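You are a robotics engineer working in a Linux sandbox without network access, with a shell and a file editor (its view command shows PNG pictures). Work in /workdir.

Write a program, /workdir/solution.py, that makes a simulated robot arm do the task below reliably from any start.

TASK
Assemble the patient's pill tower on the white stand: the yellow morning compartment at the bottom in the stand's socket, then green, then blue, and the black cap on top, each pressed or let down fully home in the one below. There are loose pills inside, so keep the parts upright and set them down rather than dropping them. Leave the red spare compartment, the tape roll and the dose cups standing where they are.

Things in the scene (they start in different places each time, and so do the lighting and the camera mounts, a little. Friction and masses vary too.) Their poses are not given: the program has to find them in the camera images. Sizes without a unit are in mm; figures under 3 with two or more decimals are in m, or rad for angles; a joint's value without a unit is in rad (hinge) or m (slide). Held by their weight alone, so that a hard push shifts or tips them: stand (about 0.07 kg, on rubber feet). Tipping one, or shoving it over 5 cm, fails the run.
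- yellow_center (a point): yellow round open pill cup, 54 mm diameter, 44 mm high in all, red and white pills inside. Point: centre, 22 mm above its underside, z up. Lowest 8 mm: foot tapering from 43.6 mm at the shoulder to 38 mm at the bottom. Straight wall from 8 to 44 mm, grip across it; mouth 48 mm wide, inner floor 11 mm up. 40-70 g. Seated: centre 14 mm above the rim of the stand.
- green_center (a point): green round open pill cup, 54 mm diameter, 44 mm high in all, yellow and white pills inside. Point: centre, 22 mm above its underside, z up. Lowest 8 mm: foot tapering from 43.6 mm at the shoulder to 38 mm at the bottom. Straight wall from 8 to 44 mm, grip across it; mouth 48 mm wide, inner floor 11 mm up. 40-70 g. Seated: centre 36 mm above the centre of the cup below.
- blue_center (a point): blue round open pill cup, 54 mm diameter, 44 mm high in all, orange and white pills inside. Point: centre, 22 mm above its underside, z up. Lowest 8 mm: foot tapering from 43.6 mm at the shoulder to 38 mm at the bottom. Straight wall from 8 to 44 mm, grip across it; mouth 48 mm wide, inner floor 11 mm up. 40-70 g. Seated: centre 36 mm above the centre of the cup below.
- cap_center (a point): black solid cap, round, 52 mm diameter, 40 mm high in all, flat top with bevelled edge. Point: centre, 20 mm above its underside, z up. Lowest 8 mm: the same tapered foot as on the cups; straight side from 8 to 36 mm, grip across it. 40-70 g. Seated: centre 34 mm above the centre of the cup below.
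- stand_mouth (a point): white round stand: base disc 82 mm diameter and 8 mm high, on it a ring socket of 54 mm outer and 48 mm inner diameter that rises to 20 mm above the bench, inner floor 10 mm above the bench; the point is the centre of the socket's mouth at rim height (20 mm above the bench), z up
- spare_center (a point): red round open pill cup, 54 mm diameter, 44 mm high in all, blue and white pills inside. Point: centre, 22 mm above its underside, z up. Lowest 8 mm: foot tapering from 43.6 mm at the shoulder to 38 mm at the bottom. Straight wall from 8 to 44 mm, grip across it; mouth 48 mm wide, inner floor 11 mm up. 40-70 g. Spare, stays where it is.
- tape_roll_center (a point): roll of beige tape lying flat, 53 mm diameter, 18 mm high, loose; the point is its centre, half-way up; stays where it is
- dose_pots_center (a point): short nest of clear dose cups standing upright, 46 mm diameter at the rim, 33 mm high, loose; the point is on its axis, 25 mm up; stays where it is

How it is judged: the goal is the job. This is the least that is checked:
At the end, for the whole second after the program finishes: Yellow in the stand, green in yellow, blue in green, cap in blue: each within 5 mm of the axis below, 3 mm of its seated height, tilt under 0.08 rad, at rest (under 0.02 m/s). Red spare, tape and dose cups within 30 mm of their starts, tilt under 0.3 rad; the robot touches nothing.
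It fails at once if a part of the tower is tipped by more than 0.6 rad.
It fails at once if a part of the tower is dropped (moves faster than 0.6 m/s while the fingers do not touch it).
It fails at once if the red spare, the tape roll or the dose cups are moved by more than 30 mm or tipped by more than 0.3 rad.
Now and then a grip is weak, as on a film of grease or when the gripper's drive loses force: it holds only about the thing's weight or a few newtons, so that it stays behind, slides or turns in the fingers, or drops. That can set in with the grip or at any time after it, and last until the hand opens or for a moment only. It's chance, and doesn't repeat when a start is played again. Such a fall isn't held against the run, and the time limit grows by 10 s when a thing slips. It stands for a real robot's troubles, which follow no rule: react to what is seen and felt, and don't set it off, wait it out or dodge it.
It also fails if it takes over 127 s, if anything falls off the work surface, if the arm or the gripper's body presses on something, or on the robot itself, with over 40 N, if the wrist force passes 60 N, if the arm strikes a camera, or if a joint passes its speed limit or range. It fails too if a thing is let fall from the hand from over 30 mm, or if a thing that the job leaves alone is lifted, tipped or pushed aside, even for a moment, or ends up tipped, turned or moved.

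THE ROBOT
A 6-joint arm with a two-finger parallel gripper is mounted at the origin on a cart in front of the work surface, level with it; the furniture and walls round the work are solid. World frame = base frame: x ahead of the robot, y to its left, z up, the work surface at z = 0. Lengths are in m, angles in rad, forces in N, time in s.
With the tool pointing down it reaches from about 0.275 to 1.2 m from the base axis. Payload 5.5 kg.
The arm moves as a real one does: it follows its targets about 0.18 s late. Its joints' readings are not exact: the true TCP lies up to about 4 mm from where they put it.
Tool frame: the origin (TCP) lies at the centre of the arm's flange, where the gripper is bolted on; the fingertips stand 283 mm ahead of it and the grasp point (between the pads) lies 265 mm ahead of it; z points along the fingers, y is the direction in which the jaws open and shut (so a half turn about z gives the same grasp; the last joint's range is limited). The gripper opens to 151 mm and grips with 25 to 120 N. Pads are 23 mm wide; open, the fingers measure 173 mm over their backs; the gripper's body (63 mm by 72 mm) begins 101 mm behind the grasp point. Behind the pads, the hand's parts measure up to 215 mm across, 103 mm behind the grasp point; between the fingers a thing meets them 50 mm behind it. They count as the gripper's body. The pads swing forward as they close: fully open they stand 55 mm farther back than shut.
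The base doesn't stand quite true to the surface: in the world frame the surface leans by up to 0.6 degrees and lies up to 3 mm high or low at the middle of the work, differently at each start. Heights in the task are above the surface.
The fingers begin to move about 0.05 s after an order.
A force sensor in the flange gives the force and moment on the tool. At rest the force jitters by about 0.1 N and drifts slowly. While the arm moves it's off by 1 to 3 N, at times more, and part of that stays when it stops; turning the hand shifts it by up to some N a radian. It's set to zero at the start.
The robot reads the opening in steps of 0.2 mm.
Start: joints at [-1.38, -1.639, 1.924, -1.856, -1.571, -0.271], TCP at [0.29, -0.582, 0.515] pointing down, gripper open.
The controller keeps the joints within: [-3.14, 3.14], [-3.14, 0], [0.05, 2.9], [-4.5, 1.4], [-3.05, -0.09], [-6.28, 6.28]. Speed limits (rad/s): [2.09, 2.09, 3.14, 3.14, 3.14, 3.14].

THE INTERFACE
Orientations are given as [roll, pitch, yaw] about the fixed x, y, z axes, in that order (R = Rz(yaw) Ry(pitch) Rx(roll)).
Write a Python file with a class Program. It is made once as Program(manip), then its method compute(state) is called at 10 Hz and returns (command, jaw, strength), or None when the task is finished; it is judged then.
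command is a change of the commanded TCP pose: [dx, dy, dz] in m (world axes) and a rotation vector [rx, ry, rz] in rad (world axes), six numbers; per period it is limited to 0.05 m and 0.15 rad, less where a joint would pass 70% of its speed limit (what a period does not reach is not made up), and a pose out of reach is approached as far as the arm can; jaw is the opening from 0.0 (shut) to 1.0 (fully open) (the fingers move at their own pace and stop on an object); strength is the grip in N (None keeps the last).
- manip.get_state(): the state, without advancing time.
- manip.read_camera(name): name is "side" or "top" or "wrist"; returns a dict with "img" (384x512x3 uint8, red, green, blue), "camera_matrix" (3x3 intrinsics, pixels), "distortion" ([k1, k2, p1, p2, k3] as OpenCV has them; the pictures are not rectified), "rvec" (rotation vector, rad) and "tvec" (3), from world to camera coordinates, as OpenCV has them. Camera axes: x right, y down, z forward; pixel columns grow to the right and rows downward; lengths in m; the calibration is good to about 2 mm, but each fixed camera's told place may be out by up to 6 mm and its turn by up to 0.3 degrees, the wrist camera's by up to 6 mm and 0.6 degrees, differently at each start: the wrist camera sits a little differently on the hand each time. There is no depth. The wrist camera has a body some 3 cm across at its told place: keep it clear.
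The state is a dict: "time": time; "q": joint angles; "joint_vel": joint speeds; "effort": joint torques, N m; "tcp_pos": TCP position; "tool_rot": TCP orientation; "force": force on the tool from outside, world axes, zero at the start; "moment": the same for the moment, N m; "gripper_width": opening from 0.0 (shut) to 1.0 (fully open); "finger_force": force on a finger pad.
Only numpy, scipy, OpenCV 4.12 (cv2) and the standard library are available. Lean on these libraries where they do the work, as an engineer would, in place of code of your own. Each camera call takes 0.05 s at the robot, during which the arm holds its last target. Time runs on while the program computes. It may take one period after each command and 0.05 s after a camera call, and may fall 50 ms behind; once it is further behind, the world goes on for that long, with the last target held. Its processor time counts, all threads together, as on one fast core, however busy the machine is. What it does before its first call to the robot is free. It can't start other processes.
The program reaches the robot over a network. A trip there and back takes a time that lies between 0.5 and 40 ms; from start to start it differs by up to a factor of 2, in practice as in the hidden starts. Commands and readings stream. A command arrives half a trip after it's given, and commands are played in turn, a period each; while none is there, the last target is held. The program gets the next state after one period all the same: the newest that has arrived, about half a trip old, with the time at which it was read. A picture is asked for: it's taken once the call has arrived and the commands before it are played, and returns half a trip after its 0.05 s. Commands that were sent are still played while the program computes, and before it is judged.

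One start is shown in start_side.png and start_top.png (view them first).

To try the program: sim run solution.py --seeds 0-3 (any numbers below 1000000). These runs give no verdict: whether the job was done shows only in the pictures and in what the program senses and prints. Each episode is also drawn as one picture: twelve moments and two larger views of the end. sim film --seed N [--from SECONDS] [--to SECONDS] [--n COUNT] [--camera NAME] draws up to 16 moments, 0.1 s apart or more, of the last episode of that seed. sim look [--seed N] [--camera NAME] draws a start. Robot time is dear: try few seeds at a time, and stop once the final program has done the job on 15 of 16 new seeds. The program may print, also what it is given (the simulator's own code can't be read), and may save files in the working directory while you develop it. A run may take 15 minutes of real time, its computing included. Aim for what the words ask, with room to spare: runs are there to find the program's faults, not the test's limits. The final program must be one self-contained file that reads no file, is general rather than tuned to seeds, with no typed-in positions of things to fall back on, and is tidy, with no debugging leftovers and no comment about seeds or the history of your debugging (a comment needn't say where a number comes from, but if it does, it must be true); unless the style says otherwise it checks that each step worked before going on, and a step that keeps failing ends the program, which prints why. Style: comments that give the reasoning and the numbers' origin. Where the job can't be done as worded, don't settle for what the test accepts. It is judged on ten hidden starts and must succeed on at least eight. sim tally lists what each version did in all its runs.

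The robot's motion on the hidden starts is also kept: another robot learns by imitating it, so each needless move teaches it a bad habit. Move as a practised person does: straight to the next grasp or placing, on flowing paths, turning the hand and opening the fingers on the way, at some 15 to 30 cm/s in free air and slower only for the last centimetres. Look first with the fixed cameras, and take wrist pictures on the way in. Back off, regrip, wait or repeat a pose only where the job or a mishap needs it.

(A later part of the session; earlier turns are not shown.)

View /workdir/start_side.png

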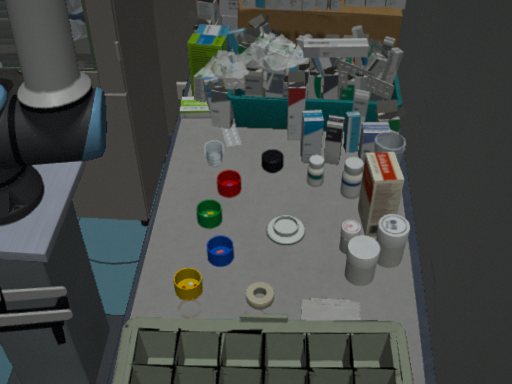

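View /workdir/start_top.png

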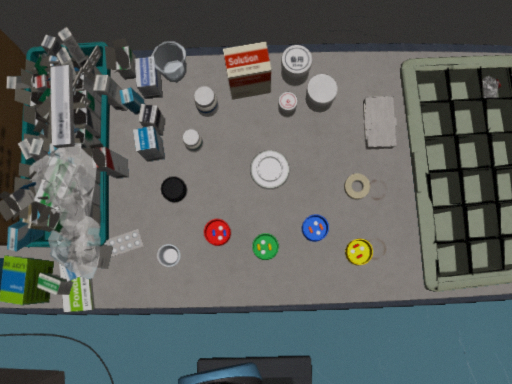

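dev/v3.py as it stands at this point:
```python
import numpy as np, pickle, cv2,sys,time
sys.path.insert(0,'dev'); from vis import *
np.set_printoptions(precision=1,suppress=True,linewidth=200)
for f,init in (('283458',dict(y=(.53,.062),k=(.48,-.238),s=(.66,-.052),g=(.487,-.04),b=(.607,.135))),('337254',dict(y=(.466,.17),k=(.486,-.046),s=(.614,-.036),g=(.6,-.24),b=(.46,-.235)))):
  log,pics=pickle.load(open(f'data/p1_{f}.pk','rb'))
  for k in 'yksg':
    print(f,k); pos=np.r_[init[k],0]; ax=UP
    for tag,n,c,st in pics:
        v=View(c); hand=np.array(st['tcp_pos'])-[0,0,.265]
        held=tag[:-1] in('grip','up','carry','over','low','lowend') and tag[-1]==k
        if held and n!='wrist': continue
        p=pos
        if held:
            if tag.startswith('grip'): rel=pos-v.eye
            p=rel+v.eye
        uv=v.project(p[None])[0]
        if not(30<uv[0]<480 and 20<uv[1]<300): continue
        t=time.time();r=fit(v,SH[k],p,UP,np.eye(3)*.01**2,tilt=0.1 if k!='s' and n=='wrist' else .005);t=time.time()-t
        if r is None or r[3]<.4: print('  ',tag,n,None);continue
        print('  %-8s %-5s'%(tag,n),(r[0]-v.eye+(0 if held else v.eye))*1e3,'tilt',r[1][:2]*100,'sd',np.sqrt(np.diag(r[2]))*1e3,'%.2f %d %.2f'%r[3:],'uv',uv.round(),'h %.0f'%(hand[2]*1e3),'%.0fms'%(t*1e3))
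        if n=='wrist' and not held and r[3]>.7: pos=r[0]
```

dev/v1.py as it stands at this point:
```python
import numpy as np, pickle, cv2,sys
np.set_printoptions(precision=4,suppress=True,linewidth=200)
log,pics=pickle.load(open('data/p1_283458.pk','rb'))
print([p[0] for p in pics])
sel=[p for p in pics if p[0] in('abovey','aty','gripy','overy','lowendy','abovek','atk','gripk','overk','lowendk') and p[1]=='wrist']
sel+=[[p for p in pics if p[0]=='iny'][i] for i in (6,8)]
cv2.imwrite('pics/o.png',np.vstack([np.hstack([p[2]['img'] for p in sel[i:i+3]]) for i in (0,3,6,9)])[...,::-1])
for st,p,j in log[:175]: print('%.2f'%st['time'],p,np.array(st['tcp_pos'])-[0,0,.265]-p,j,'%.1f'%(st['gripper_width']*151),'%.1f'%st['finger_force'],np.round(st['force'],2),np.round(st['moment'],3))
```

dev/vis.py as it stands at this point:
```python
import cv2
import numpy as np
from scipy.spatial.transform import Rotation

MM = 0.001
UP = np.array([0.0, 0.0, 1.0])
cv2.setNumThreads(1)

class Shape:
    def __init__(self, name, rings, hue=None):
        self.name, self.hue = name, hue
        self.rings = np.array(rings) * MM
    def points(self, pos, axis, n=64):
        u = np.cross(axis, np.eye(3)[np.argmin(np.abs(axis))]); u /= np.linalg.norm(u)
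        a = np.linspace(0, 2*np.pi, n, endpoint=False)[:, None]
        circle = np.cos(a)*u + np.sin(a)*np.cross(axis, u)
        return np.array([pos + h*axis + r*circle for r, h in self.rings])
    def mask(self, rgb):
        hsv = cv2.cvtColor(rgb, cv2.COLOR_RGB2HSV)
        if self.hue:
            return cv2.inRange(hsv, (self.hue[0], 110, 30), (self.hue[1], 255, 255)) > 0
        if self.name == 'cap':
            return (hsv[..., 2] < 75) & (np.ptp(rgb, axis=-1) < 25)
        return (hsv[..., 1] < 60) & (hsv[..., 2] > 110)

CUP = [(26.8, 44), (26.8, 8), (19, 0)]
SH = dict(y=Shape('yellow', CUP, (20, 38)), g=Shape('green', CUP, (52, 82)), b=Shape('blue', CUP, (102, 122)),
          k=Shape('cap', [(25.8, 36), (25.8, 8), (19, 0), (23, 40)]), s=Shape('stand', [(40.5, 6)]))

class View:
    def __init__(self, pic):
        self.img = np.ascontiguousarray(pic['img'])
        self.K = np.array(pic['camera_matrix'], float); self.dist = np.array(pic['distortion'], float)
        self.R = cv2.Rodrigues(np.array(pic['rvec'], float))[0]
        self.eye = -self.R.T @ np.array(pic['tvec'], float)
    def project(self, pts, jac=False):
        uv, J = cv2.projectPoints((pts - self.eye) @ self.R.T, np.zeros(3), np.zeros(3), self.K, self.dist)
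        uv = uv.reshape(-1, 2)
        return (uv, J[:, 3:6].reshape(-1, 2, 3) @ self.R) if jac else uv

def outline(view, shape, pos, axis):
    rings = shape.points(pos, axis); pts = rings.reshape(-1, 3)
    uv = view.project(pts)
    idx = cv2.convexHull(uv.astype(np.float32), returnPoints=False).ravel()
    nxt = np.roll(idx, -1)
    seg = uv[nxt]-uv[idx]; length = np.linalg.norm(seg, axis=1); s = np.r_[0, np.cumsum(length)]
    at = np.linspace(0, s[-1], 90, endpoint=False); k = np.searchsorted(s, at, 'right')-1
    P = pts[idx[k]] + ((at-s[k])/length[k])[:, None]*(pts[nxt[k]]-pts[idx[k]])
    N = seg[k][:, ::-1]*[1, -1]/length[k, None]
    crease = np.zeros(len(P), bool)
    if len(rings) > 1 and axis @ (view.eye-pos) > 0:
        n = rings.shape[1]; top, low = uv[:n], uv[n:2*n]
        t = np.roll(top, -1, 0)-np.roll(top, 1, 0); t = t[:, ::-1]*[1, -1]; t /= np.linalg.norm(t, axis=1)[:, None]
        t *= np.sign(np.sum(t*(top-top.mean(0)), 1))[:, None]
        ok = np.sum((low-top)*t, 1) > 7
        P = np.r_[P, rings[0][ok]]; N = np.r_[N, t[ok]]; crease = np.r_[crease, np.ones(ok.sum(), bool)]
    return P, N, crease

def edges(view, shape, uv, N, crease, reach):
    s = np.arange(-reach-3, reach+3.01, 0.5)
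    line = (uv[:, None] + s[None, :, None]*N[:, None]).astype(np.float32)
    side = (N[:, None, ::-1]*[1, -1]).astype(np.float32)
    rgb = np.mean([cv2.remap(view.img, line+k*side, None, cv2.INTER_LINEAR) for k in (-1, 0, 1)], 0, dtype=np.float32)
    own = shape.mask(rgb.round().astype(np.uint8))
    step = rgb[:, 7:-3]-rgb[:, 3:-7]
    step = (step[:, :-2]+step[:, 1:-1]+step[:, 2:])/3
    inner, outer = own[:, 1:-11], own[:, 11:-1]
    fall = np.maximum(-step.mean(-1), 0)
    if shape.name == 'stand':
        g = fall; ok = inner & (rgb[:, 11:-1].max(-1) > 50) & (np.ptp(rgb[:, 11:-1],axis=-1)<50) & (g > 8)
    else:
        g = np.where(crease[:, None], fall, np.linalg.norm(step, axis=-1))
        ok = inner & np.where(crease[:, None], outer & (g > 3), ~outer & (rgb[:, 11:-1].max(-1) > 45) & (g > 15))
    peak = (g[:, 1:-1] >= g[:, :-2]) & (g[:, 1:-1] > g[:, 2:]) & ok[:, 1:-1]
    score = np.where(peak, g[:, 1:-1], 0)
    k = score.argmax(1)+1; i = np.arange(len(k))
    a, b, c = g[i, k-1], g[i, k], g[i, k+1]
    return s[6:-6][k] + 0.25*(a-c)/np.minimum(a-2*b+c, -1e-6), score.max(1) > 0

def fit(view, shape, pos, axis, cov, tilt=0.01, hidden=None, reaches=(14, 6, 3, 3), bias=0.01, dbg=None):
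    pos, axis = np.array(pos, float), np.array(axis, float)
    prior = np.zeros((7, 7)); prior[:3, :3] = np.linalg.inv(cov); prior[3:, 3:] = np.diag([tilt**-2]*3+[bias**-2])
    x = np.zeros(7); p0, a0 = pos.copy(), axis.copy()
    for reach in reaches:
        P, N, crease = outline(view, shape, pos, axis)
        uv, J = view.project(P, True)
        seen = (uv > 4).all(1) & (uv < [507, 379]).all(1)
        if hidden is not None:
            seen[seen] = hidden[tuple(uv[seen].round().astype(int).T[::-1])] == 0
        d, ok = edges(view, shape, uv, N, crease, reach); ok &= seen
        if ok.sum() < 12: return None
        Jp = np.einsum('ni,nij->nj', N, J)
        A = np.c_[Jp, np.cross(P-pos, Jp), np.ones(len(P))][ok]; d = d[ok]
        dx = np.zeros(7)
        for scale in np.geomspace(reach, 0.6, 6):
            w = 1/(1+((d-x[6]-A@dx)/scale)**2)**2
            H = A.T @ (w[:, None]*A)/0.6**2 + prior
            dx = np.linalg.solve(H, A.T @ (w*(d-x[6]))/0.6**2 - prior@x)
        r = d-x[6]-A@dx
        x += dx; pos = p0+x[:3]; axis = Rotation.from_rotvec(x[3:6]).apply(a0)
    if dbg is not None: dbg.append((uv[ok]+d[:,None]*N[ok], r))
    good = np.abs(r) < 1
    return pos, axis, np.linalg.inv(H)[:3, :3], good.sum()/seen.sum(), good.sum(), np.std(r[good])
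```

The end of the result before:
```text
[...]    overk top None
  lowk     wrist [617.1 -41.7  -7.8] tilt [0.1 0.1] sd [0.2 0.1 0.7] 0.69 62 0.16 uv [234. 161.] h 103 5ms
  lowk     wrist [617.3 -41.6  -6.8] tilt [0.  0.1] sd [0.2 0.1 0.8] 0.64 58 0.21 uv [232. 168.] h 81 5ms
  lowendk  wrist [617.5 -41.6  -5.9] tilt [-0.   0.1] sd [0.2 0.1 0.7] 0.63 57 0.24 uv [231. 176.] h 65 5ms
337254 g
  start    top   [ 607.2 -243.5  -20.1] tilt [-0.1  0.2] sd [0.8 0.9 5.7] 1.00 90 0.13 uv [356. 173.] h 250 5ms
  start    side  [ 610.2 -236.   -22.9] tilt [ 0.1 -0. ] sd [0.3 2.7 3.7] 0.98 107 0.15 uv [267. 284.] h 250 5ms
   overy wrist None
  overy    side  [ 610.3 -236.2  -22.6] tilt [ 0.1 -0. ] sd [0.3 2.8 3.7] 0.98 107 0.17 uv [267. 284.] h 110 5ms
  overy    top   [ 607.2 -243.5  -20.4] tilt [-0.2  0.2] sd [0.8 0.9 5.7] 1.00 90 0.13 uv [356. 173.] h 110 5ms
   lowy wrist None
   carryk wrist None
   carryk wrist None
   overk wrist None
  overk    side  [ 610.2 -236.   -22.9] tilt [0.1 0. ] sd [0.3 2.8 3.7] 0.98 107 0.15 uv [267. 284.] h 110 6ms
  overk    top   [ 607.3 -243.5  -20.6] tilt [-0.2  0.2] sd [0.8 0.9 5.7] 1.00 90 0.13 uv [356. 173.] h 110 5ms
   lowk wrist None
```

```bash
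cd /workdir; sed -i 's/bias=0.01, dbg=None/bias=0.01, dbg=None, b0=0./; s/ok \&= seen$/ok \&= seen; d = d + b0*~crease/' dev/vis.py
cat > dev/v4.py <<'E'
import numpy as np, pickle, cv2,sys,time
sys.path.insert(0,'dev'); from vis import *
np.set_printoptions(precision=2,suppress=True,linewidth=200)
I=(('283458',dict(y=(.52,.058),k=(.469,-.243),s=(.653,-.056),g=(.485,-.043),b=(.598,.132))),('337254',dict(y=(.466,.164),k=(.486,-.051),s=(.617,-.042),g=(.603,-.245),b=(.46,-.238))))
D={f:pickle.load(open(f'data/p1_{f}.pk','rb')) for f,_ in I}
for f,init in I:
  pics=D[f][1]
  for k in 'ygbks':
    for n in('top','side'):
      v=View([p for p in pics if p[1]==n][0][2])
      r=fit(v,SH[k],np.r_[init[k],0],UP,np.eye(3)*.02**2,tilt=.002,bias=.001)
      p=r[0]; zs=[fit(v,SH[k],p,UP,np.eye(3)*.3**2,tilt=.002,bias=.001,b0=b,reaches=(3,3,3))[0][2]*1e3 for b in (0,.2,.4,.6)]
      print(f,k,n,np.array(zs))
for b in (0,.2,.4,.6,.8):
  for k in 'ygbks':
    out=[]
    for f,init in I:
      rows=[]
      for tag,n,c,st in D[f][1]:
        if n!='wrist' or (k=='y' and tag not in('iny','abovey','downy','aty')) or (k=='k' and tag not in('iny','ink','abovek','downk','atk')): continue
        v=View(c);p=np.r_[init[k],0];uv=v.project(p[None])[0]
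        if not(40<uv[0]<470 and 40<uv[1]<260): continue
        r=fit(v,SH[k],p,UP,np.eye(3)*.01**2,tilt=.02,b0=b)
        if r is None or r[3]<.55 or abs(st['tool_rot'][2])>.15: continue
        rows.append((r[0],r[0]-v.eye))
      if len(rows)<4: out.append(None);continue
      A=[];y=[]
      for P,d in rows:
        A.append(np.c_[np.eye(3),d[:,None],np.cross(np.eye(3),d).T]);y.append(P)
      A=np.vstack(A+[np.c_[np.zeros((3,4)),np.eye(3)*.05]]);y=np.r_[np.concatenate(y),0,0,0];x=np.linalg.lstsq(A,y,rcond=None)[0]
      out.append('n%d scale %.2f%% rms %.2f z %.1f'%(len(rows),x[3]*100,np.std(A@x-y)*1e3,np.mean([r[0][2] for r in rows])*1e3))
    print(b,k,out)
import glob
ims=[pickle.load(open(f,'rb'))['wrist']['img'][225:305] for f in sorted(glob.glob('data/s0_*'))]
ims+=[[p for p in D[f][1] if p[0]=='abovek'][0][2]['img'][180:260] for f,_ in I]
cv2.imwrite('pics/o.png',cv2.resize(np.vstack(ims),None,fx=3,fy=3,interpolation=cv2.INTER_CUBIC)[...,::-1])
E
python3 dev/v4.py
```

View /workdir/pics/o.png

```text
283458 y top [-51.12 -33.51  -9.64   8.85]
283458 y side [-33.62 -19.37  -5.86   8.06]
283458 g top [-7.55 12.06 31.34 50.15]
283458 g side [-29.76 -16.16  -3.37   9.58]
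283458 b top [-25.65  -6.01  13.29  31.67]
283458 b side [-31.77 -17.17  -3.03  10.81]
283458 k top [-14.41   6.09  25.75  45.63]
283458 k side [-24.21 -11.32   0.89  13.32]
283458 s top [-56.11 -40.34 -26.04 -10.99]
283458 s side [-18.58  -6.44   3.47  15.31]
337254 y top [-37.59 -18.35   0.81  19.95]
337254 y side [-33.68 -18.1   -2.96  11.71]
337254 g top [-32.55 -12.98   5.94  24.97]
337254 g side [-27.99 -15.9   -4.36   7.31]
337254 b top [-22.36  -3.26  16.09  34.28]
337254 b side [-27.   -14.69  -2.96   8.72]
337254 k top [-16.11   4.58  24.44  45.04]
337254 k side [-39.18 -23.92  -9.25   5.19]
337254 s top [-77.32 -61.08 -46.68 -31.54]
337254 s side [-28.78 -16.56  -5.25   6.3 ]
0 y ['n7 scale 1.62% rms 0.12 z 3.1', 'n7 scale 1.17% rms 0.12 z -0.2']
0 g ['n12 scale 1.79% rms 0.30 z 1.4', None]
0 b ['n15 scale 1.90% rms 0.25 z 4.2', 'n4 scale 2.59% rms 0.22 z 0.0']
0 k ['n8 scale 2.51% rms 0.19 z -0.4', 'n10 scale 1.51% rms 0.19 z -1.3']
0 s ['n13 scale 1.94% rms 0.30 z -1.0', 'n13 scale 2.69% rms 0.25 z -7.7']
0.2 y ['n7 scale 1.00% rms 0.12 z 4.2', 'n7 scale 0.55% rms 0.14 z 0.9']
0.2 g ['n12 scale 1.31% rms 0.30 z 2.6', None]
0.2 b ['n15 scale 1.30% rms 0.24 z 5.1', 'n4 scale 1.79% rms 0.17 z 1.3']
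0.2 k ['n8 scale 1.92% rms 0.18 z 0.8', 'n10 scale 0.95% rms 0.22 z 0.0']
0.2 s ['n12 scale 1.39% rms 0.23 z 0.0', 'n13 scale 2.23% rms 0.22 z -6.5']
0.4 y ['n7 scale 0.41% rms 0.13 z 5.2', 'n7 scale -0.06% rms 0.15 z 1.9']
0.4 g ['n12 scale 0.86% rms 0.30 z 3.7', None]
0.4 b ['n15 scale 0.69% rms 0.26 z 6.0', 'n4 scale 1.19% rms 0.14 z 2.7']
0.4 k ['n8 scale 1.32% rms 0.17 z 2.1', 'n10 scale 0.39% rms 0.25 z 1.4']
0.4 s ['n13 scale 1.14% rms 0.25 z 1.3', 'n13 scale 1.85% rms 0.22 z -5.4']
0.6 y ['n7 scale -0.21% rms 0.14 z 6.2', 'n7 scale -0.68% rms 0.16 z 2.9']
0.6 g ['n12 scale 0.39% rms 0.31 z 4.8', None]
0.6 b ['n15 scale 0.09% rms 0.28 z 6.9', 'n4 scale 0.71% rms 0.12 z 4.0']
0.6 k ['n8 scale 0.70% rms 0.19 z 3.3', 'n10 scale -0.20% rms 0.32 z 2.6']
0.6 s ['n13 scale 0.72% rms 0.24 z 2.4', 'n13 scale 1.41% rms 0.19 z -4.2']
0.8 y ['n7 scale -0.81% rms 0.15 z 7.2', 'n7 scale -1.29% rms 0.18 z 3.9']
0.8 g ['n12 scale -0.08% rms 0.32 z 6.0', None]
0.8 b ['n15 scale -0.48% rms 0.32 z 7.8', 'n5 scale -0.14% rms 0.08 z 5.2']
0.8 k ['n8 scale 0.13% rms 0.19 z 4.5', 'n10 scale -0.68% rms 0.34 z 4.0']
0.8 s ['n12 scale 0.22% rms 0.20 z 3.4', 'n13 scale 1.00% rms 0.19 z -3.1']
```

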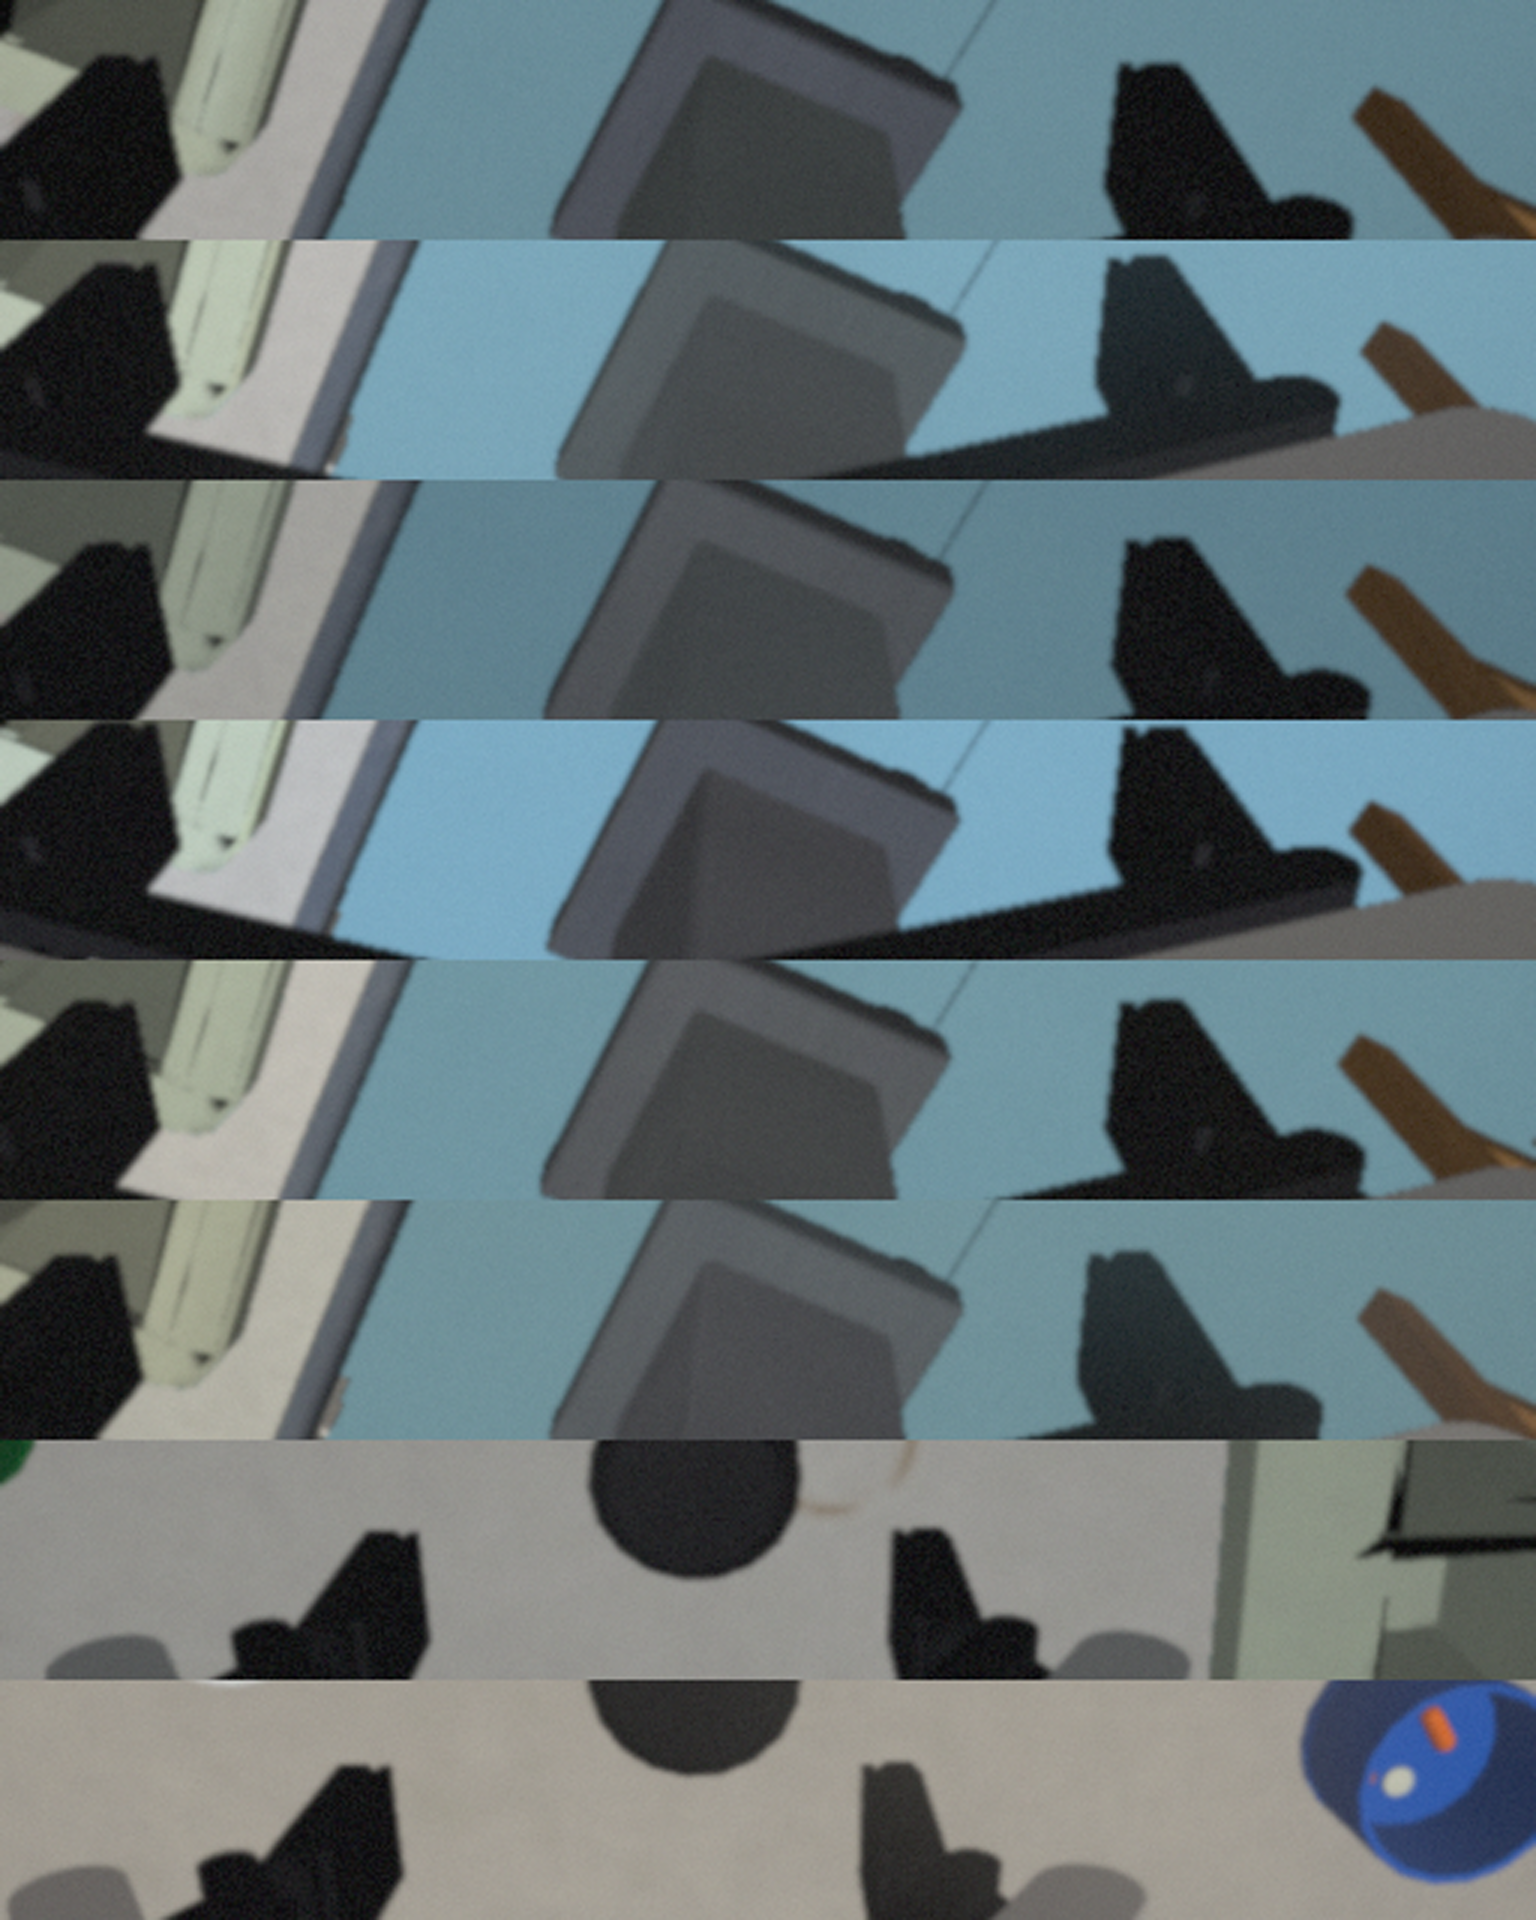

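```bash
cd /workdir; cat > dev/v5.py <<'E'
import numpy as np, pickle, cv2,sys,time,glob
sys.path.insert(0,'dev'); from vis import *
np.set_printoptions(precision=2,suppress=True,linewidth=200)
def tipz(w): return .283-.08+np.sqrt(.08**2-(min(w,.151)/2)**2)
def fingers(v,st):
    w=st['gripper_width']*.151; Rt=Rotation.from_euler('xyz',st['tool_rot']).as_matrix(); z=tipz(w)
    P=[];T=[]
    for s in(-1,1):
        P+=[(.0115,s*w/2,z-k*MM) for k in range(3,27,2)];T+=[(0,-s,0)]*12
        P+=[(.0115,s*(w/2+k*MM),z) for k in np.linspace(4,9,6)];T+=[(1,0,0)]*6
    P=np.array(P)@Rt.T+st['tcp_pos'];T=np.array(T)@Rt.T;x=np.zeros(3)
    g=cv2.GaussianBlur(v.img.astype('f4').mean(-1),(0,0),.7)
    for reach in(14,5,3):
        uv,J=v.project(P+x,True);N=np.einsum('nij,nj->ni',J,T);N/=np.linalg.norm(N,axis=1)[:,None]
        s=np.arange(-reach,reach+.01,.25);L=(uv[:,None]+s[None,:,None]*N[:,None]).astype('f4')
        pr=cv2.remap(g,L,None,cv2.INTER_LINEAR);gr=(pr[:,8:]-pr[:,:-8])*(pr[:,:-8]<90);d=s[4:-4][gr.argmax(1)]
        A=np.einsum('ni,nij->nj',N,J)
        from scipy.optimize import least_squares
        r=least_squares(lambda e:A@e*MM-d,np.zeros(3),loss='cauchy',f_scale=.5);x+=r.x*MM
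    return Rt.T@x*1e3,(abs(r.fun)<.7).mean(),r.fun
for f in sorted(glob.glob('data/s0_*')):
    d=pickle.load(open(f,'rb'));print(f,*fingers(View(d['wrist']),d['st'])[:2])
for f in('283458','337254'):
    for tag,n,c,st in pickle.load(open(f'data/p1_{f}.pk','rb'))[1]:
        if n=='wrist' and tag in('start','abovey','aty','abovek','atk','gripy'):
            r=fingers(View(c),st);print(f,tag,st['gripper_width']*151,*r[:2])
            if tag=='abovek':print(r[2])
E
python3 dev/v5.py
```

```text
data/s0_223004.pk [-6.81 -1.53  0.37] 0.4722222222222222
data/s0_276365.pk [-1.47 -0.68  3.83] 0.25
data/s0_283458.pk [-8.02  1.64  2.4 ] 0.3333333333333333
data/s0_306733.pk [ 2.17 -0.63  2.02] 0.4166666666666667
data/s0_326670.pk [-5.71  0.87  4.44] 0.2777777777777778
data/s0_337254.pk [-6.53 -0.01  3.49] 0.3611111111111111
283458 start 151.11114721485413 [-7.51  1.23  1.46] 0.3888888888888889
283458 abovey 87.59401856763927 [-6.31  1.21  1.47] 0.4166666666666667
283458 aty 87.59401856763927 [-7.64  1.4   4.87] 0.4166666666666667
283458 gripy 53.198461538461544 [-9.11  2.25  8.72] 0.5
283458 abovek 87.59401856763927 [-6.55  1.25  2.32] 0.3611111111111111
[ 0.83 -0.16 -1.15 -1.14 -1.13  0.88  1.9   0.16  1.92  0.93 -0.05 -0.29  1.56  1.06  0.06  0.06  0.05  0.05  1.87  1.62  1.37  0.87  0.62  0.12 -0.13 -0.63 -0.88 -1.38 -1.87 -2.12  1.16  0.16 -0.84
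 -0.84 -0.84 -0.84]
283458 atk 87.59401856763927 [-6.2   1.15  1.46] 0.3888888888888889
337254 start 151.11114721485413 [-6.9  -0.04  3.23] 0.3333333333333333
337254 abovey 87.59401856763927 [-9.18 -3.43 10.2 ] 0.4722222222222222
337254 aty 87.59401856763927 [-9.22 -3.45 10.12] 0.4722222222222222
337254 gripy 51.593335543766585 [-9.16 -3.19 12.15] 0.6111111111111112
337254 abovek 87.59401856763927 [-7.52 -2.79  8.61] 0.6666666666666666
[ 0.16  0.15  0.13  0.12  0.1   0.09 -0.93 -1.94 -3.21 -3.98 -3.99 -4.01  3.95  3.95  1.2   1.95  2.21  3.21  0.14 -0.09 -0.08 -0.06 -0.05 -0.03 -0.01  0.    0.02  0.04  0.05  0.07 -0.07 -0.32 -0.33
 -0.33 -0.08  0.66]
337254 atk 87.59401856763927 [-7.96 -2.91  6.77] 0.6388888888888888
```

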